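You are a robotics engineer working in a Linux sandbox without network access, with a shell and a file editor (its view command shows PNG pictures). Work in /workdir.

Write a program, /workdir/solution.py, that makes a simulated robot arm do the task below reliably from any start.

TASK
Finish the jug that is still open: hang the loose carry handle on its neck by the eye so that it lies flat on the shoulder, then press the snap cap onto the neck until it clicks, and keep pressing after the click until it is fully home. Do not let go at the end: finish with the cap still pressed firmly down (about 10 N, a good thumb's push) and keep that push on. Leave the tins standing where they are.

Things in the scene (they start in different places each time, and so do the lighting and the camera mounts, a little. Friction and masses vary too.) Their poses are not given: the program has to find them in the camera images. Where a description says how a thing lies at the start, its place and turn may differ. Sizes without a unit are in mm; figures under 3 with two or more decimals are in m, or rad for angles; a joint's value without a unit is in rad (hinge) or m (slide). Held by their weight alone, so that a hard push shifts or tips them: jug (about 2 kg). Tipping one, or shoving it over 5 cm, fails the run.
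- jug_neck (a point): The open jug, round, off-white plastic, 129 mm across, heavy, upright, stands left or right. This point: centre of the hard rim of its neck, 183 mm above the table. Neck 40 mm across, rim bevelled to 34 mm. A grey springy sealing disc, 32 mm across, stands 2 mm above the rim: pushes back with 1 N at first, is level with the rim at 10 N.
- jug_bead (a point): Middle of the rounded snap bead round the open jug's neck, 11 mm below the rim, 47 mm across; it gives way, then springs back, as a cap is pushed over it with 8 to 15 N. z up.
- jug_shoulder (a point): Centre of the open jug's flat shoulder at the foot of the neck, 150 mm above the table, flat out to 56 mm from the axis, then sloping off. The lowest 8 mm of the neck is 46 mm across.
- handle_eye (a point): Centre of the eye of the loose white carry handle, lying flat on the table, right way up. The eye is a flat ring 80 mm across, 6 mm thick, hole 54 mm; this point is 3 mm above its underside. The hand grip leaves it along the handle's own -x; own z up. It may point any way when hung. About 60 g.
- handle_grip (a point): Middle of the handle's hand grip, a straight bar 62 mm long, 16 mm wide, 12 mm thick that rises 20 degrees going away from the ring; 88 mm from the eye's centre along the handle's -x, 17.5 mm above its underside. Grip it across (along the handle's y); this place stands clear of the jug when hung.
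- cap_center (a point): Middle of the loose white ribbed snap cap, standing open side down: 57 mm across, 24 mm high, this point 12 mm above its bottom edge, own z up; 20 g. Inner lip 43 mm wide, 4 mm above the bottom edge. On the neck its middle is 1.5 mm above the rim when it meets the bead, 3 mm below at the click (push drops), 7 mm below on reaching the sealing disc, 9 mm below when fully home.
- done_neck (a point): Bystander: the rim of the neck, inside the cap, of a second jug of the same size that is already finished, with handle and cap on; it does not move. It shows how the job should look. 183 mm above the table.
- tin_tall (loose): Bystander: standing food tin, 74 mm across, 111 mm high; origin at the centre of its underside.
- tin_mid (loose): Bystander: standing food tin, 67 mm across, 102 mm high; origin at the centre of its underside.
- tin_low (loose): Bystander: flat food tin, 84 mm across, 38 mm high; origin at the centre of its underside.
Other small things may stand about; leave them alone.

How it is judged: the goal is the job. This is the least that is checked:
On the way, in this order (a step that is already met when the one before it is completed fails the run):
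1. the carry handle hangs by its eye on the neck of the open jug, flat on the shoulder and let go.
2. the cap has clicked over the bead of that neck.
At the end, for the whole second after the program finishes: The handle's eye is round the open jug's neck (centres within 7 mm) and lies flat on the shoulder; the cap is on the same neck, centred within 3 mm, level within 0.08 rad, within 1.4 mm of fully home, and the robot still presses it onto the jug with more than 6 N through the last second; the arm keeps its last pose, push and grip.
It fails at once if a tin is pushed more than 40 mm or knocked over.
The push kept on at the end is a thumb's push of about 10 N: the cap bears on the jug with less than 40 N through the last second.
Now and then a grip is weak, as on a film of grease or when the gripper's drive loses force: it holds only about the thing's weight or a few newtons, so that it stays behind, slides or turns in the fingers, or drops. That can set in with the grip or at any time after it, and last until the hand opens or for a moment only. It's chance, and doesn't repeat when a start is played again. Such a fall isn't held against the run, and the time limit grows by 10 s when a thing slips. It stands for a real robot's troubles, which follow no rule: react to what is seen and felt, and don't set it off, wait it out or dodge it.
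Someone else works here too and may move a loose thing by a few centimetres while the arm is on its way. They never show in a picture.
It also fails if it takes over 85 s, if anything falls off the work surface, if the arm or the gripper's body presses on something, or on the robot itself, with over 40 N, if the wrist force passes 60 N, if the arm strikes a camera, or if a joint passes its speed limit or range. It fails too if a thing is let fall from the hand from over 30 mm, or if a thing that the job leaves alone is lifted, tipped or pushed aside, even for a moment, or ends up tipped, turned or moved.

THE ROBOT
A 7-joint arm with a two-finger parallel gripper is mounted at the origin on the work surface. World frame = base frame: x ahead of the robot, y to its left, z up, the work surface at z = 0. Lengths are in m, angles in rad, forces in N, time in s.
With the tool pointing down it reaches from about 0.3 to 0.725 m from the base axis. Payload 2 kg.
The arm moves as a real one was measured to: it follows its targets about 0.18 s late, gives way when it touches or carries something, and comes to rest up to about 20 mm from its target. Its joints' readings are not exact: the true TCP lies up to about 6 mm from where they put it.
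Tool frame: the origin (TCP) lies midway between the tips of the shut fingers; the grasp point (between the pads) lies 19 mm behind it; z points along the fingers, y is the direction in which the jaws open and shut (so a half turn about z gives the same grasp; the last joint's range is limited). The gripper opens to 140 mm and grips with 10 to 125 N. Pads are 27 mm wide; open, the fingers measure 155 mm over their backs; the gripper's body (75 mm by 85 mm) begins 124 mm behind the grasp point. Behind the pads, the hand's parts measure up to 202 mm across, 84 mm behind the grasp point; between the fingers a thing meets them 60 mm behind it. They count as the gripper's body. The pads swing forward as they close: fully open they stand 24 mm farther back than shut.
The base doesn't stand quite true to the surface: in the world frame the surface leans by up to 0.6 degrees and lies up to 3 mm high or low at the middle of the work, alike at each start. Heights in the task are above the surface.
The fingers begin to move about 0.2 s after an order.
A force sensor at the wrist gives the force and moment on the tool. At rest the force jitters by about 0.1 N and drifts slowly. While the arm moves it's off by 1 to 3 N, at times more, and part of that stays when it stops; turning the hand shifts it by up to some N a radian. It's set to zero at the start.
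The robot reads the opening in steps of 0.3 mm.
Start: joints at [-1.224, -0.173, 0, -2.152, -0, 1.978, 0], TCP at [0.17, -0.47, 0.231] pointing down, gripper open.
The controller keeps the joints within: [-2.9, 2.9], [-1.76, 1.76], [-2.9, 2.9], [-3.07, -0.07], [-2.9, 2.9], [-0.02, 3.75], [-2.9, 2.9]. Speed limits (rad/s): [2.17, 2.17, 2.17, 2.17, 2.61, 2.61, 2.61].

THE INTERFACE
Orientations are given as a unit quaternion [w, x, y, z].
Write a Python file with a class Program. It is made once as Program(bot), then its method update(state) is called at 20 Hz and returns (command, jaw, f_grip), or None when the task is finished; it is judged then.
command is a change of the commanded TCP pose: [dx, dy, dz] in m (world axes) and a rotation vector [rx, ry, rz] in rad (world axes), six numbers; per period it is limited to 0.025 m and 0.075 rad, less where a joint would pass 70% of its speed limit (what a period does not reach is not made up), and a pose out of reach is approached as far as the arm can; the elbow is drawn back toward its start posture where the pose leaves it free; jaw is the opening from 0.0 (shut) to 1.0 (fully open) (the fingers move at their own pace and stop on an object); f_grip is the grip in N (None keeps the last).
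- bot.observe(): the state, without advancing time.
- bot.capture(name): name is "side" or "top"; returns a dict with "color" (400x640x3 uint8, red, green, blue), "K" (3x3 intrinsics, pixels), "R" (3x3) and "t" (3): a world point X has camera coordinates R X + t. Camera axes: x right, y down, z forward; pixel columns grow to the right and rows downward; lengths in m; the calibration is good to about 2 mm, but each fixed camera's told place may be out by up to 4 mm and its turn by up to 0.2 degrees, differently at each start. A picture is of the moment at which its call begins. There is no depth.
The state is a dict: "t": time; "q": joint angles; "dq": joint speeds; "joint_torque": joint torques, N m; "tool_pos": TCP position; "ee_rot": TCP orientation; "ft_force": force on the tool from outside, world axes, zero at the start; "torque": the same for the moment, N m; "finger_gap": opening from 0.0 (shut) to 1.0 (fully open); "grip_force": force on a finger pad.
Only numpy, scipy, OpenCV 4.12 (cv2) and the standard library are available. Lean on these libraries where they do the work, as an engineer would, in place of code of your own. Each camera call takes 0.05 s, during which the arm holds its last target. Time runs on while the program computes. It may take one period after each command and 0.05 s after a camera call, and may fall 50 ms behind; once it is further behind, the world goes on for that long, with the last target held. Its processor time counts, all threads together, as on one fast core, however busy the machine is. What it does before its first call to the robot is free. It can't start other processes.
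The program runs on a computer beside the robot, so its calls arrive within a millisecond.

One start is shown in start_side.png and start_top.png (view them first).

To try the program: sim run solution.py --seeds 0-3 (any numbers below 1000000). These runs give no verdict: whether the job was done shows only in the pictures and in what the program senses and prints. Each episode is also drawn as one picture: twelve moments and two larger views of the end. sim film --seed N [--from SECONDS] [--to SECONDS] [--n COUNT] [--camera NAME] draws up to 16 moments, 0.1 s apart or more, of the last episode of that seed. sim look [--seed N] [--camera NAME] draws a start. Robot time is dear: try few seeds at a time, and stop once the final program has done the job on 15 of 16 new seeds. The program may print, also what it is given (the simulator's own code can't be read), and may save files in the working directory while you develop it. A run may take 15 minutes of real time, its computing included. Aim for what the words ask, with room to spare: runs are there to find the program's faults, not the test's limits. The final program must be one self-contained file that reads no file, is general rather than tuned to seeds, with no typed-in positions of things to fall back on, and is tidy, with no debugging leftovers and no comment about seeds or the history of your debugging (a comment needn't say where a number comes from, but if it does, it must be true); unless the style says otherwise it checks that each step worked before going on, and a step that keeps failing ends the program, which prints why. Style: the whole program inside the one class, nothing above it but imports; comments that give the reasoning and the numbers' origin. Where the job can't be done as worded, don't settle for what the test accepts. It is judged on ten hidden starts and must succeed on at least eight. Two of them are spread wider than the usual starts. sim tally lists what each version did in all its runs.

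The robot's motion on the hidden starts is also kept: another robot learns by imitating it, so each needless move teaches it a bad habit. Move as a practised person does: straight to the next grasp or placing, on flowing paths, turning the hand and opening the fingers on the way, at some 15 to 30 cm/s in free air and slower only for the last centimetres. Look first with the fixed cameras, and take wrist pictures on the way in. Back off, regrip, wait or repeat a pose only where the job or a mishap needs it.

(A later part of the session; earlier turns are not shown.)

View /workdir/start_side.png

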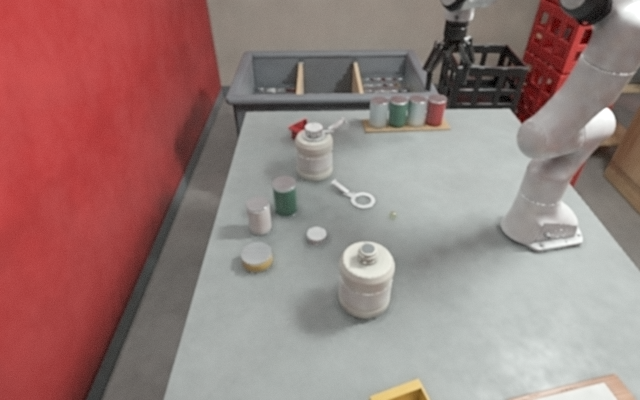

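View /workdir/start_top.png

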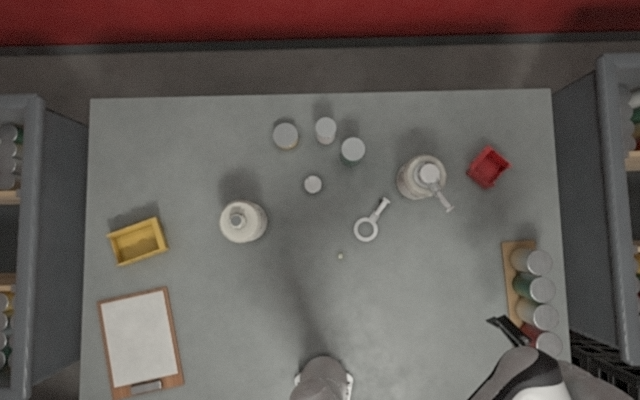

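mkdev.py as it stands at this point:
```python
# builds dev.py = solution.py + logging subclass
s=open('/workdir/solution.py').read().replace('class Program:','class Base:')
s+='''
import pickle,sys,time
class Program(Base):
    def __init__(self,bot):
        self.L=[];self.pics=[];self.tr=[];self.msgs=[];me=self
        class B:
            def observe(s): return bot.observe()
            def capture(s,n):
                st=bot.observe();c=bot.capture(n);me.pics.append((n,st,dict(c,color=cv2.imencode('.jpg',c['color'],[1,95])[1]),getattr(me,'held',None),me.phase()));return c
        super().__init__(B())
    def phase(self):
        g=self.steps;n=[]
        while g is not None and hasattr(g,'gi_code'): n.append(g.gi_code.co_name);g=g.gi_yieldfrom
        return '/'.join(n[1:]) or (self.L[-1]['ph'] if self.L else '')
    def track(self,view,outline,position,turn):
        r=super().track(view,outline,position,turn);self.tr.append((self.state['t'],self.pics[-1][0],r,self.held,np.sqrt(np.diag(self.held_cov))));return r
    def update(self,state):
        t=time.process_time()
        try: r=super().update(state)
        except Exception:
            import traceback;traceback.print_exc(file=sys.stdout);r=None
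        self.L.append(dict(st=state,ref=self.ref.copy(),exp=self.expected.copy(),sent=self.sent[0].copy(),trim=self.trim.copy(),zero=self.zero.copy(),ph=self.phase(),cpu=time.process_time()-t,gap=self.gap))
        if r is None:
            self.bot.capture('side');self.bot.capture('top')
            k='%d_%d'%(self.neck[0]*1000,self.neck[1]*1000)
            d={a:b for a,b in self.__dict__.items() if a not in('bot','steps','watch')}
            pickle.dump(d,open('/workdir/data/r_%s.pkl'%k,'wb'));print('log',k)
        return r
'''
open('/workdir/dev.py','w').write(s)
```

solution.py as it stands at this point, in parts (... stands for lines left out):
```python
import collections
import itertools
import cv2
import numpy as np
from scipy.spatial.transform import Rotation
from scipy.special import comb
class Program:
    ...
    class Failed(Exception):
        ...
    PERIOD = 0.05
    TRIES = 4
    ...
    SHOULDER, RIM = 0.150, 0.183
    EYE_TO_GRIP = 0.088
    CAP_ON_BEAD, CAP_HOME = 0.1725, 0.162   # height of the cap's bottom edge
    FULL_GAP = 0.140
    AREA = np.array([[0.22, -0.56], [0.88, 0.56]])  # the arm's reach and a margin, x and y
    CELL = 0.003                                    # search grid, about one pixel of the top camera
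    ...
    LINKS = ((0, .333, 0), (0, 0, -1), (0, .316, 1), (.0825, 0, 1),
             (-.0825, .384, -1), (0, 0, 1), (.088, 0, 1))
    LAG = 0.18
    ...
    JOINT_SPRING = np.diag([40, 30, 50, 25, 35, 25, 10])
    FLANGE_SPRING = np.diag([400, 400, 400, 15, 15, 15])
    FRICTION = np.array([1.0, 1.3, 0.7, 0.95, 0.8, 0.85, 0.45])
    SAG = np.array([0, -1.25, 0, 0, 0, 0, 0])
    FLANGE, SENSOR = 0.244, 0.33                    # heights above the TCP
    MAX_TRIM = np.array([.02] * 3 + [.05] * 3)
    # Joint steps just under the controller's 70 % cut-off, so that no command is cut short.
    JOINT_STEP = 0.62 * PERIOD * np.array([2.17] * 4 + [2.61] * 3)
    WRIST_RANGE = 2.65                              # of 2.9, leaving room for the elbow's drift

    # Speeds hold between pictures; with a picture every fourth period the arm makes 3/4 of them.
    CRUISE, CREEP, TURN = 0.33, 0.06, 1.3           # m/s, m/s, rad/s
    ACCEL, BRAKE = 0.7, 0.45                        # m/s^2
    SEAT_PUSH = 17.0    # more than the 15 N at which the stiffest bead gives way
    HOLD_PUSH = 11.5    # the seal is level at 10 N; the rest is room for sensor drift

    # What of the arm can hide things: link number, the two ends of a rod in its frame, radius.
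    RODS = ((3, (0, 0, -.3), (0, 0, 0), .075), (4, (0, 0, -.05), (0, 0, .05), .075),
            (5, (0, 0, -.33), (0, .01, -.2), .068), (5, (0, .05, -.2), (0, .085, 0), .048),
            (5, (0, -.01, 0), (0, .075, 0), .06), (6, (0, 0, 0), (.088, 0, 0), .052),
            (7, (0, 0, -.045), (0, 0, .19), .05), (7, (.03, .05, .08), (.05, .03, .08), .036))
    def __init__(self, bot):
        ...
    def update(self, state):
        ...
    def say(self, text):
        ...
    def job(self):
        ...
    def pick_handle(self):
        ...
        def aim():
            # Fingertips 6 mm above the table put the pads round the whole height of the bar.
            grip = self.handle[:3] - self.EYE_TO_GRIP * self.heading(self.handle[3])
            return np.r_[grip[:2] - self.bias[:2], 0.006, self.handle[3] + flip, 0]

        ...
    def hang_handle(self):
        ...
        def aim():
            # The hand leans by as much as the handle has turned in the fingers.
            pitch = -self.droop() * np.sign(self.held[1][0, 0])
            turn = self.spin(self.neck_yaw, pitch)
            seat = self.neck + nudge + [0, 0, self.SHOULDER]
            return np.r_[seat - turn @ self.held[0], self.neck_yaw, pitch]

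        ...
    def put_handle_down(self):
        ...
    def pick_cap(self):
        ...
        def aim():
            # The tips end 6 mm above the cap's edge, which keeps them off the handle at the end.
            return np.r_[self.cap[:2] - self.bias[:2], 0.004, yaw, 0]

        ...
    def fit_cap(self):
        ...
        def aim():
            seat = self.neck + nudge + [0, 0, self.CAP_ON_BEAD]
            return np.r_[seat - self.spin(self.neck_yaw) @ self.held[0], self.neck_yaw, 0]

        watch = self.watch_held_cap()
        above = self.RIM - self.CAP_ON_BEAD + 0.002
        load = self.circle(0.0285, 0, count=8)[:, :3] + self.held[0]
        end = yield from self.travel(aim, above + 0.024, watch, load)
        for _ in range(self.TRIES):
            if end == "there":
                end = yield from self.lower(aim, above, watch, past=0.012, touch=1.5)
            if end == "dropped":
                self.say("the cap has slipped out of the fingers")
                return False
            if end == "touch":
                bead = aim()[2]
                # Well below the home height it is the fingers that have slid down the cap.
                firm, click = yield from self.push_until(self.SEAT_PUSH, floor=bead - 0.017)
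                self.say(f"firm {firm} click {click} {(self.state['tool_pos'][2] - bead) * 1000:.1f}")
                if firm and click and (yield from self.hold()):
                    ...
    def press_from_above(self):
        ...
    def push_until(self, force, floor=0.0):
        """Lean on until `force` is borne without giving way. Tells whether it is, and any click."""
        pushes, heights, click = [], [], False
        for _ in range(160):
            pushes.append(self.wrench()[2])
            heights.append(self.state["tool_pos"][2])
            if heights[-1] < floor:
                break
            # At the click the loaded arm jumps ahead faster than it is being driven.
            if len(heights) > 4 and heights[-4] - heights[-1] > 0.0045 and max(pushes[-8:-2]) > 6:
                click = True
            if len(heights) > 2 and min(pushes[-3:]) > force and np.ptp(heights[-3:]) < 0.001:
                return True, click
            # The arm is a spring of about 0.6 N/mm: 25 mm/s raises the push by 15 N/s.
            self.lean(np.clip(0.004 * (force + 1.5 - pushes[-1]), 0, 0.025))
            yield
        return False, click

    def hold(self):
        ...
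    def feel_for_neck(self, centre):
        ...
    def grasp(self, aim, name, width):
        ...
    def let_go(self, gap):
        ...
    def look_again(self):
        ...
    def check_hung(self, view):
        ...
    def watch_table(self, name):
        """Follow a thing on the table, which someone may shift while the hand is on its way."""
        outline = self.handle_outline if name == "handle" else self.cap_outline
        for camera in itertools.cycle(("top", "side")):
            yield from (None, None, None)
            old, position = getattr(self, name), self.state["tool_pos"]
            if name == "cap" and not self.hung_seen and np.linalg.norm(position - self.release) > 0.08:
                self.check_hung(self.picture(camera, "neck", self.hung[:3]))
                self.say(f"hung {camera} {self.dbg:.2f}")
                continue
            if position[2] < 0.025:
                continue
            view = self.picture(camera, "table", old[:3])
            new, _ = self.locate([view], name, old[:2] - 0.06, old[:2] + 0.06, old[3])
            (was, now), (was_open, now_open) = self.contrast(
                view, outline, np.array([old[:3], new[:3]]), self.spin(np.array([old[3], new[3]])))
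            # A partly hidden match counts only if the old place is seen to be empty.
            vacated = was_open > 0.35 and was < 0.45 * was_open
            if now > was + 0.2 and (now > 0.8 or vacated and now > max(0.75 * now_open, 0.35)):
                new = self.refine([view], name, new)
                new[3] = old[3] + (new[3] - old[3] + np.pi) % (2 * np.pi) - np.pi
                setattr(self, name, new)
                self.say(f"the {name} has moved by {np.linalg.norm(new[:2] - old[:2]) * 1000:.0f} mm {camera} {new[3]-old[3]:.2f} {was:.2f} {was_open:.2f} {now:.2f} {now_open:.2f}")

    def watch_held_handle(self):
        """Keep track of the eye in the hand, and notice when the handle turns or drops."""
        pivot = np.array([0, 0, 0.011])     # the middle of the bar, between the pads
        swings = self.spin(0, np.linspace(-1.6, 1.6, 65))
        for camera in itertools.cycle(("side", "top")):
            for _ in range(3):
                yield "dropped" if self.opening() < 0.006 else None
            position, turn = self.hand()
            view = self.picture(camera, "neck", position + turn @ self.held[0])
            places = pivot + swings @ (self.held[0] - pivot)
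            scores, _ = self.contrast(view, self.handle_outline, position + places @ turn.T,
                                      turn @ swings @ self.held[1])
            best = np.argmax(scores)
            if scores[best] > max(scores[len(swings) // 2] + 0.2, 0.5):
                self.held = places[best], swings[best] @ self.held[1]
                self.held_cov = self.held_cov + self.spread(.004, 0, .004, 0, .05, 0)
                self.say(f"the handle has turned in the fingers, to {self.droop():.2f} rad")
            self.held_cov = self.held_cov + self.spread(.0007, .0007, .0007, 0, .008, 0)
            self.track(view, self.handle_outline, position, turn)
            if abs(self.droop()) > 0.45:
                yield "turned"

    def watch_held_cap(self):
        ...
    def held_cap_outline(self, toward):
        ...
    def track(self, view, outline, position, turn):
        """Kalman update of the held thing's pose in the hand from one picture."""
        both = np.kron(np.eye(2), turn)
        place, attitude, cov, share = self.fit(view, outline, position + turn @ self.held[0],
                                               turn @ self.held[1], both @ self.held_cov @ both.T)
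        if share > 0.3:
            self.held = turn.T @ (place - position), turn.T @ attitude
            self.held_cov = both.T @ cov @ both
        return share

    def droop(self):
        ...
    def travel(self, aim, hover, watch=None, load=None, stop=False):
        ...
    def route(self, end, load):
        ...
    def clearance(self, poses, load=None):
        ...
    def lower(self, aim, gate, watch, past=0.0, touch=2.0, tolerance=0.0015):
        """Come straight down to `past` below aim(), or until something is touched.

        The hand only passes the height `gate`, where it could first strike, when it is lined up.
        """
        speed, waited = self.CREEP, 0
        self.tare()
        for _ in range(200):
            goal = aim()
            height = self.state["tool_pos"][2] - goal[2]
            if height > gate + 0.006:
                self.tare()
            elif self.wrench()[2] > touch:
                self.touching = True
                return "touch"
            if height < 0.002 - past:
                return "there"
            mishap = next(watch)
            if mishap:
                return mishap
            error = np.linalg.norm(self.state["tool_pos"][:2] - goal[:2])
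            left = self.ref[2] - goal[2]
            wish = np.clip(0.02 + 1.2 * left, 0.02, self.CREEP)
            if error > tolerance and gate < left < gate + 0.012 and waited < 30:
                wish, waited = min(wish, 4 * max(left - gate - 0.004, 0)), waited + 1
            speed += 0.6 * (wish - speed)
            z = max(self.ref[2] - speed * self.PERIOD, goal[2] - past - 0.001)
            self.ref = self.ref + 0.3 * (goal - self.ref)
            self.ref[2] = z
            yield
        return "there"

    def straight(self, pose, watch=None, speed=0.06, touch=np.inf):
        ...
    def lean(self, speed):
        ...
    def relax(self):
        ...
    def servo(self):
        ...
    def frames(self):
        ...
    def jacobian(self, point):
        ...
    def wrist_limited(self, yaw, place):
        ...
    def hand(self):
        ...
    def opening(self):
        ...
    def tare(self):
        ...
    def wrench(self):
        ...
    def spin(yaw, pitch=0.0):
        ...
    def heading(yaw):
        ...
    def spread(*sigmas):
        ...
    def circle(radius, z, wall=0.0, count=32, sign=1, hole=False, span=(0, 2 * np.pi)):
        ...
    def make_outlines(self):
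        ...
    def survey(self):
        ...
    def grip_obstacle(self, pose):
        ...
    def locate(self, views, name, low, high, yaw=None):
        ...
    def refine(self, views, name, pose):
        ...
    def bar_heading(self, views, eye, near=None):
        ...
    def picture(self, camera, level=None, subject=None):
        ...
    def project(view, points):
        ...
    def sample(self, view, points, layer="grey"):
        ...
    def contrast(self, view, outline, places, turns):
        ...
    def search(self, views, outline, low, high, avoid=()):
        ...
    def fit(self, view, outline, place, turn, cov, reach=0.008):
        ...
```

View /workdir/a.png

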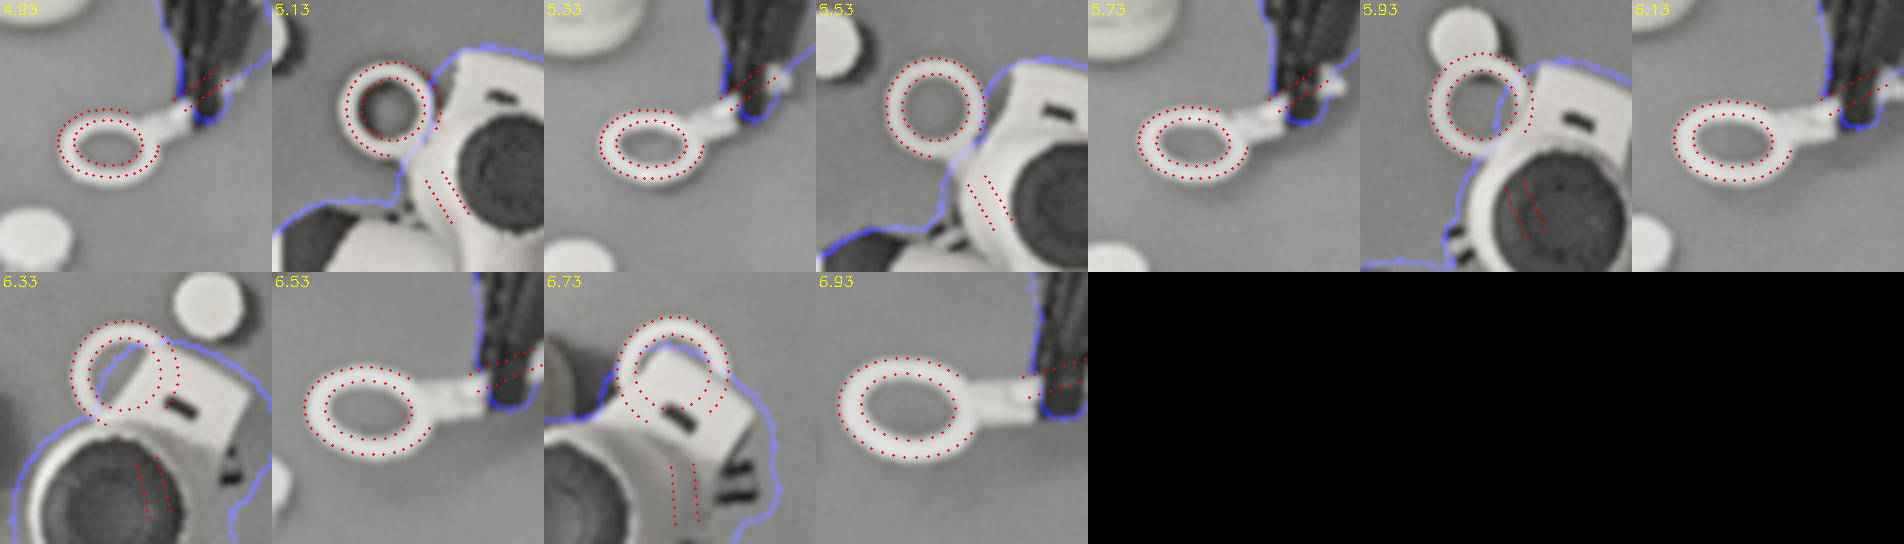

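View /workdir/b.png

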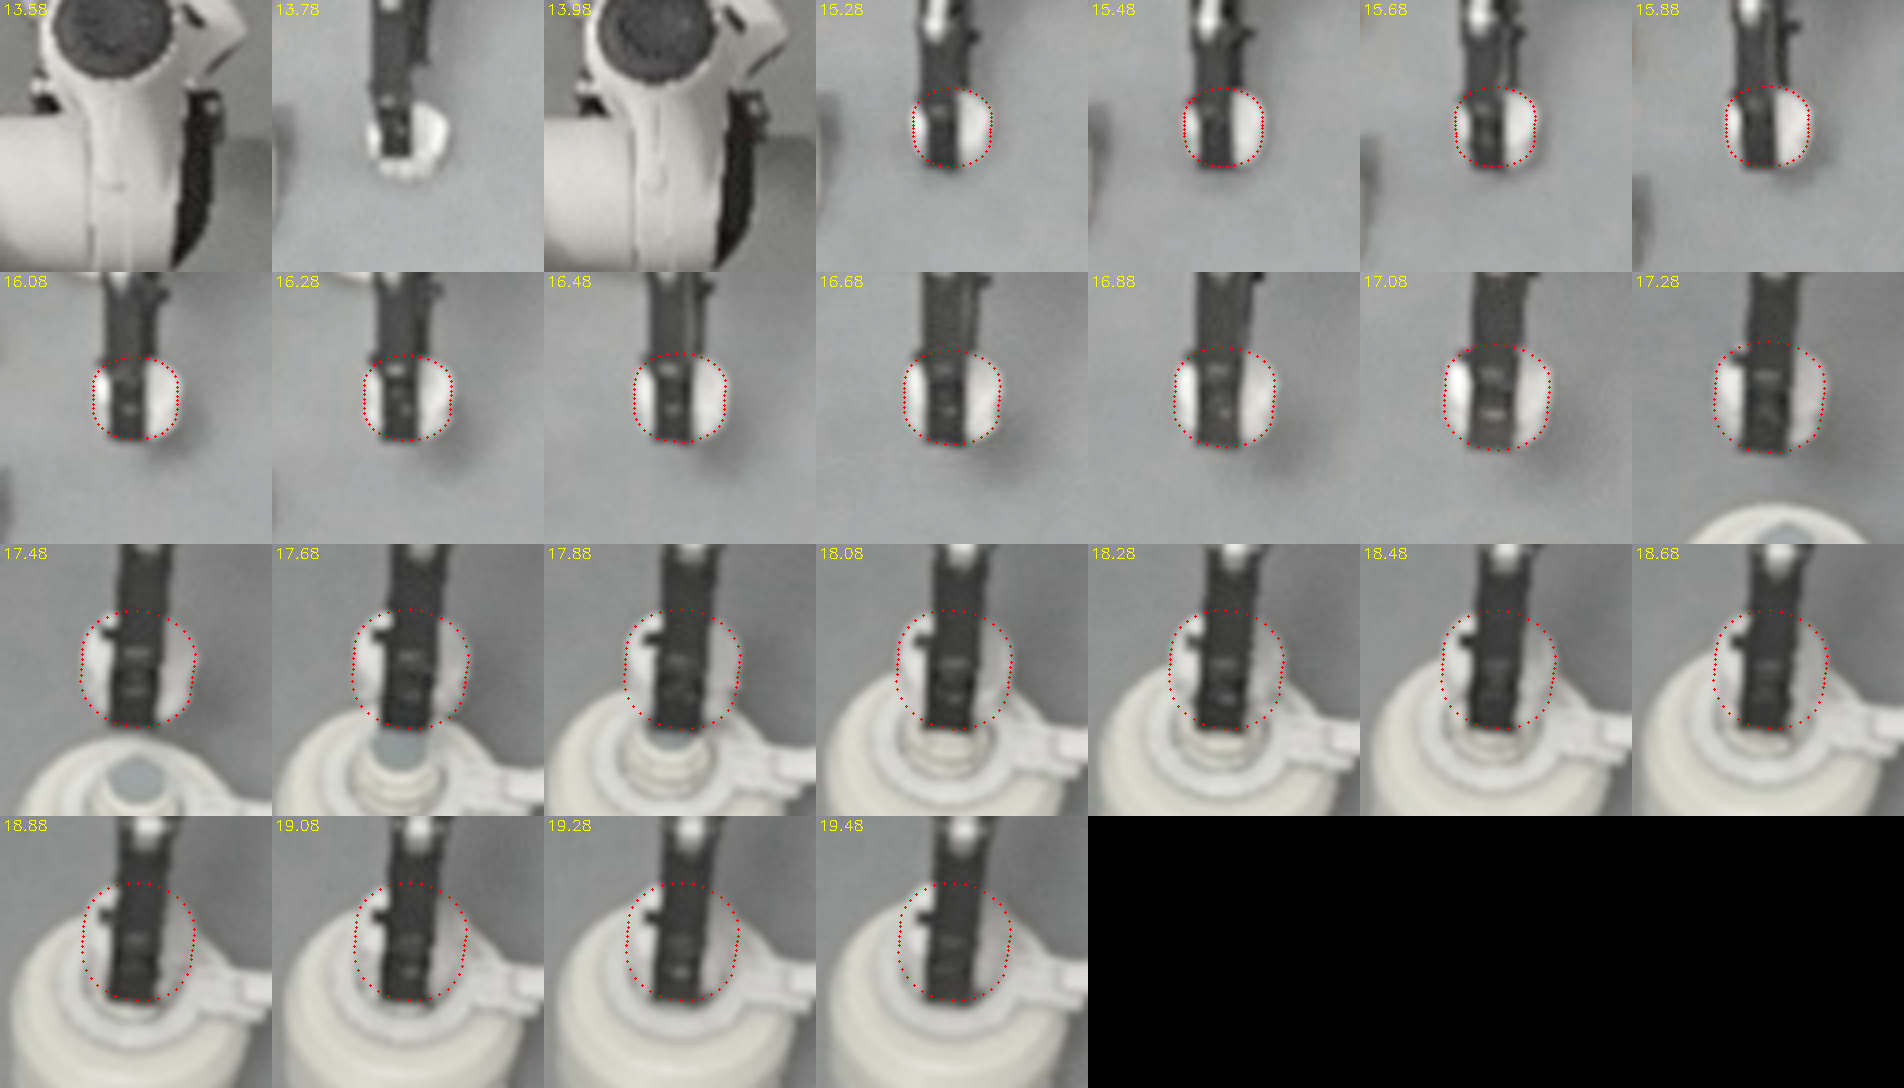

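```bash
cd /workdir; cat > ed.py <<'E'
s=open('/workdir/solution.py').read()
def rep(a,b,new):
    global s
    i=s.index(a);j=s.index(b,i);s=s[:i]+new+s[j:]
def sub(a,b):
    global s
    assert a in s,a
    s=s.replace(a,b)
def done(): open('/workdir/solution.py','w').write(s)
E
python3 - <<'E'
from ed import *
sub("0.33, 0.06, 1.3","0.33, 0.08, 1.3")
sub("np.clip(0.02 + 1.2 * left, 0.02, self.CREEP)","np.clip(0.022 + 1.6 * left, 0.022, self.CREEP)")
sub('''        for camera in itertools.cycle(("side", "top")):
            for _ in range(3):''','''        for camera in itertools.cycle(("top", "side")):
            for _ in range(3):''')
rep("            best = np.argmax(scores)\n","            self.track(view, self.handle_outline",'''            best, still = np.argmax(scores), len(swings) // 2
            swung = abs(best - still) > 2 and scores[best] > max(scores[still] + 0.2, 0.45)
            if swung:
                self.held = places[best], swings[best] @ self.held[1]
                self.say(f"the handle has turned in the fingers, to {self.droop():.2f} rad {camera} {scores[still]:.2f} {scores[best]:.2f}")
            # The arm's error changes on the way, and the handle may creep round between the pads.
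            swing = np.r_[np.cross([0, 1, 0], self.held[0] - pivot), 0, 1, 0]
            self.held_cov = (self.held_cov + np.outer(swing, swing) * 0.01 ** 2 + self.spread(.0007, .0007, .0007, 0, 0, 0)
                             + swung * self.spread(.004, 0, .004, 0, .05, 0))
''')
rep("        place, attitude, cov, share = self.fit(view, outline, position +","        if share > 0.3",'''        reach = np.clip(2.5 * np.sqrt(self.held_cov[:3, :3].max()), 0.008, 0.012)
        place, attitude, cov, share = self.fit(view, outline, position + turn @ self.held[0], turn @ self.held[1],
                                               both @ self.held_cov @ both.T, reach)
''')
sub("            pitch = -self.droop() * np.sign(self.held[1][0, 0])","            pitch = -self.droop() * np.sign(self.held[1][0, 0]) * (abs(self.droop()) > 0.05)")
rep("        pushes, heights, click = [], [], False","    def hold",'''        pushes, heights, peak = [], [], None
        for _ in range(160):
            pushes.append(self.wrench()[2])
            heights.append(self.state["tool_pos"][2])
            if heights[-1] < floor:
                break
            # At the click the loaded arm jumps ahead faster than it is being driven.
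            if len(heights) > 8 and heights[-4] - heights[-1] > 0.0045 and min(pushes[-7:-4]) > 5:
                peak = heights[-5] if peak is None or peak > heights[-5] + 0.004 else peak
            if len(heights) > 2 and min(pushes[-3:]) > force and np.ptp(heights[-3:]) < 0.001:
                return True, 0.0 if peak is None else peak - heights[-1]
            # The arm is a spring of about 0.6 N/mm: 25 mm/s raises the push by 15 N/s.
            self.lean(np.clip(0.005 * (force + 2 - pushes[-1]), 0, 0.025))
            yield
        return False, 0.0

''')
sub('''Tells whether it is, and any click."""''','''
        Returns whether it is, and how far the hand has come since a click (0 without one).
        """''')
sub("way. \n","way.\n\n")
sub("                if firm and click and (yield from self.hold()):","                # From the bead's crest to the hard rim is 8 to 9 mm.\n                if firm and 0.0065 < click < 0.0115 and (yield from self.hold()):")
sub("floor=bead - 0.017","floor=bead - 0.018")
sub("click {click} ","click {click*1000:.1f} ")
sub("0.006, self.handle[3] + flip","0.007, self.handle[3] + flip");sub("Fingertips 6 mm","Fingertips 7 mm")
sub("self.bias[:2], 0.004, yaw","self.bias[:2], 0.005, yaw");sub("The tips end 6 mm","The tips end 8 mm")
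done()
m=open('mkdev.py').read()
m=m.replace("        if r is None:\n","""        g=state['grip_force'];weak=self.gap==0 and g<.5*self.squeeze and ('hang' in self.L[-1]['ph'] or 'fit' in self.L[-1]['ph']) and 'above' not in self.L[-1]['ph']
        if weak!=getattr(self,'wk',False):print('   WEAK' if weak else '   weak ends','%.2f %.1f N gap %.1f z %.3f'%(state['t'],g,state['finger_gap']*140,state['tool_pos'][2]),self.L[-1]['ph'])
        self.wk=weak
        if r is None:\n""")
open('mkdev.py','w').write(m)
E
python3 mkdev.py; sim run dev.py --seeds 3-10 | grep -v drawn
```

```text
seed 3: ran (21.87 s, 0.07 s of it while the program computed)
  peaks (forces smoothed over 0.04 s; joint_speed as a share of its limit): {'wrist_N': 17.51, 'joint_speed': 0.27}; upsets: ['handle was moved 25 mm at 2.5 s']
  printed:
      2.5 s  the handle has moved by 24 mm side 0.01 -0.04 0.75 0.57 0.58
      9.5 s  handle on the shoulder (+1.0 mm)
     10.6 s  hung side 0.80
     19.6 s  firm True click 8.8 -9.0
     20.5 s  cap home and held with 11.9 N
    log 537_-219
seed 4: ran (23.42 s, 0.07 s of it while the program computed)
  peaks (forces smoothed over 0.04 s; joint_speed as a share of its limit): {'wrist_N': 20.12, 'joint_speed': 0.35}
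  printed:
     10.7 s  handle on the shoulder (-0.7 mm)
     11.8 s  hung side 0.72
     21.1 s  firm True click 8.6 -9.0
     22.0 s  cap home and held with 11.9 N
    log 527_402
seed 5: ran (59.15 s, 0.05 s of it while the program computed)
  peaks (forces smoothed over 0.04 s; joint_speed as a share of its limit): {'wrist_N': 19.65, 'joint_speed': 0.56}
  printed:
     10.0 s  the handle has turned in the fingers, to 0.24 rad top 0.11 0.48
     10.2 s  the handle has turned in the fingers, to 0.03 rad side -0.20 0.48
     13.1 s  handle on the shoulder (-1.8 mm)
     14.1 s  hung side 0.75
     16.5 s  the cap has moved by 27 mm side -0.00 0.26 0.59 0.60 0.78
     17.1 s  the fingers came down on the cap
     18.0 s  cap [ 0.661 -0.554  0.     0.   ] 0.8400139212608337
     35.5 s  missed the cap: the jaws closed to 18 mm
     36.9 s  cap [ 0.544 -0.107  0.     0.   ] 0.9903579354286194
     44.1 s  missed the cap: the jaws closed to 18 mm
     45.6 s  cap [0.265 0.538 0.    0.   ] 0.6082608103752136
     45.6 s  cap [ 0.337 -0.542  0.     0.   ] 0.7845862507820129
     47.5 s  cap [ 0.547 -0.107  0.     0.   ] 0.9914506077766418
     52.2 s  the fingers came down on the cap
     53.1 s  cap [0.265 0.535 0.    0.   ] 0.5932076573371887
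     53.1 s  cap [ 0.547 -0.086  0.     0.   ] 0.8805259466171265
     57.8 s  the fingers came down on the cap
    Stopped: the cap will not go on
    log 487_-291
seed 6: ran (22.27 s, 0.07 s of it while the program computed)
  peaks (forces smoothed over 0.04 s; joint_speed as a share of its limit): {'wrist_N': 17.42, 'joint_speed': 0.27}
  printed:
      9.7 s  handle on the shoulder (+1.5 mm)
     10.7 s  hung side 0.80
     20.0 s  firm True click 8.7 -9.6
     20.9 s  cap home and held with 12.0 N
    log 483_364
seed 7: ran (22.62 s, 0.07 s of it while the program computed)
  peaks (forces smoothed over 0.04 s; joint_speed as a share of its limit): {'wrist_N': 18.81, 'joint_speed': 0.32}
  printed:
     10.1 s  handle on the shoulder (-1.1 mm)
     11.1 s  hung side 0.85
     20.4 s  firm True click 8.6 -11.4
     21.2 s  cap home and held with 11.8 N
    log 434_-332
seed 8: ran (26.01 s, 0.06 s of it while the program computed)
  peaks (forces smoothed over 0.04 s; joint_speed as a share of its limit): {'wrist_N': 17.7, 'joint_speed': 0.38}; upsets: ['handle was moved 16 mm at 2.9 s']
  printed:
      2.9 s  the handle has moved by 14 mm side 0.06 -0.27 1.00 0.94 1.00
     11.5 s  handle on the shoulder (+2.4 mm)
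     12.6 s  hung side 0.74
     23.7 s  firm True click 8.9 -8.9
     24.6 s  cap home and held with 11.7 N
    log 412_416
seed 9: ran (25.56 s, 0.06 s of it while the program computed)
  peaks (forces smoothed over 0.04 s; joint_speed as a share of its limit): {'wrist_N': 17.74, 'joint_speed': 0.51}; upsets: ['handle was moved 22 mm at 1.8 s']
  printed:
      1.9 s  the handle has moved by 21 mm top -0.01 -0.14 0.96 0.71 0.78
      9.7 s  handle on the shoulder (+3.3 mm)
     11.0 s  hung top 0.32
     11.2 s  hung side 0.64
     19.4 s  firm True click 0.0 4.6
     19.4 s  the cap has caught on the rim
     19.6 s  resting at [-13.54459467 -21.93040779] [-2.69360501  1.15386551 17.43873925 -0.05676376  1.01784976 -0.05881831]
     23.2 s  firm True click 8.8 -14.9
     24.2 s  cap home and held with 11.9 N
    log 674_-206
seed 10: ran (22.73 s, 0.08 s of it while the program computed)
  peaks (forces smoothed over 0.04 s; joint_speed as a share of its limit): {'wrist_N': 19.09, 'joint_speed': 0.35}
  printed:
      8.8 s  handle on the shoulder (+0.5 mm)
      9.8 s  hung side 0.91
     20.4 s  firm True click 8.6 -9.1
     21.3 s  cap home and held with 11.9 N
    log 556_194
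8 run
```

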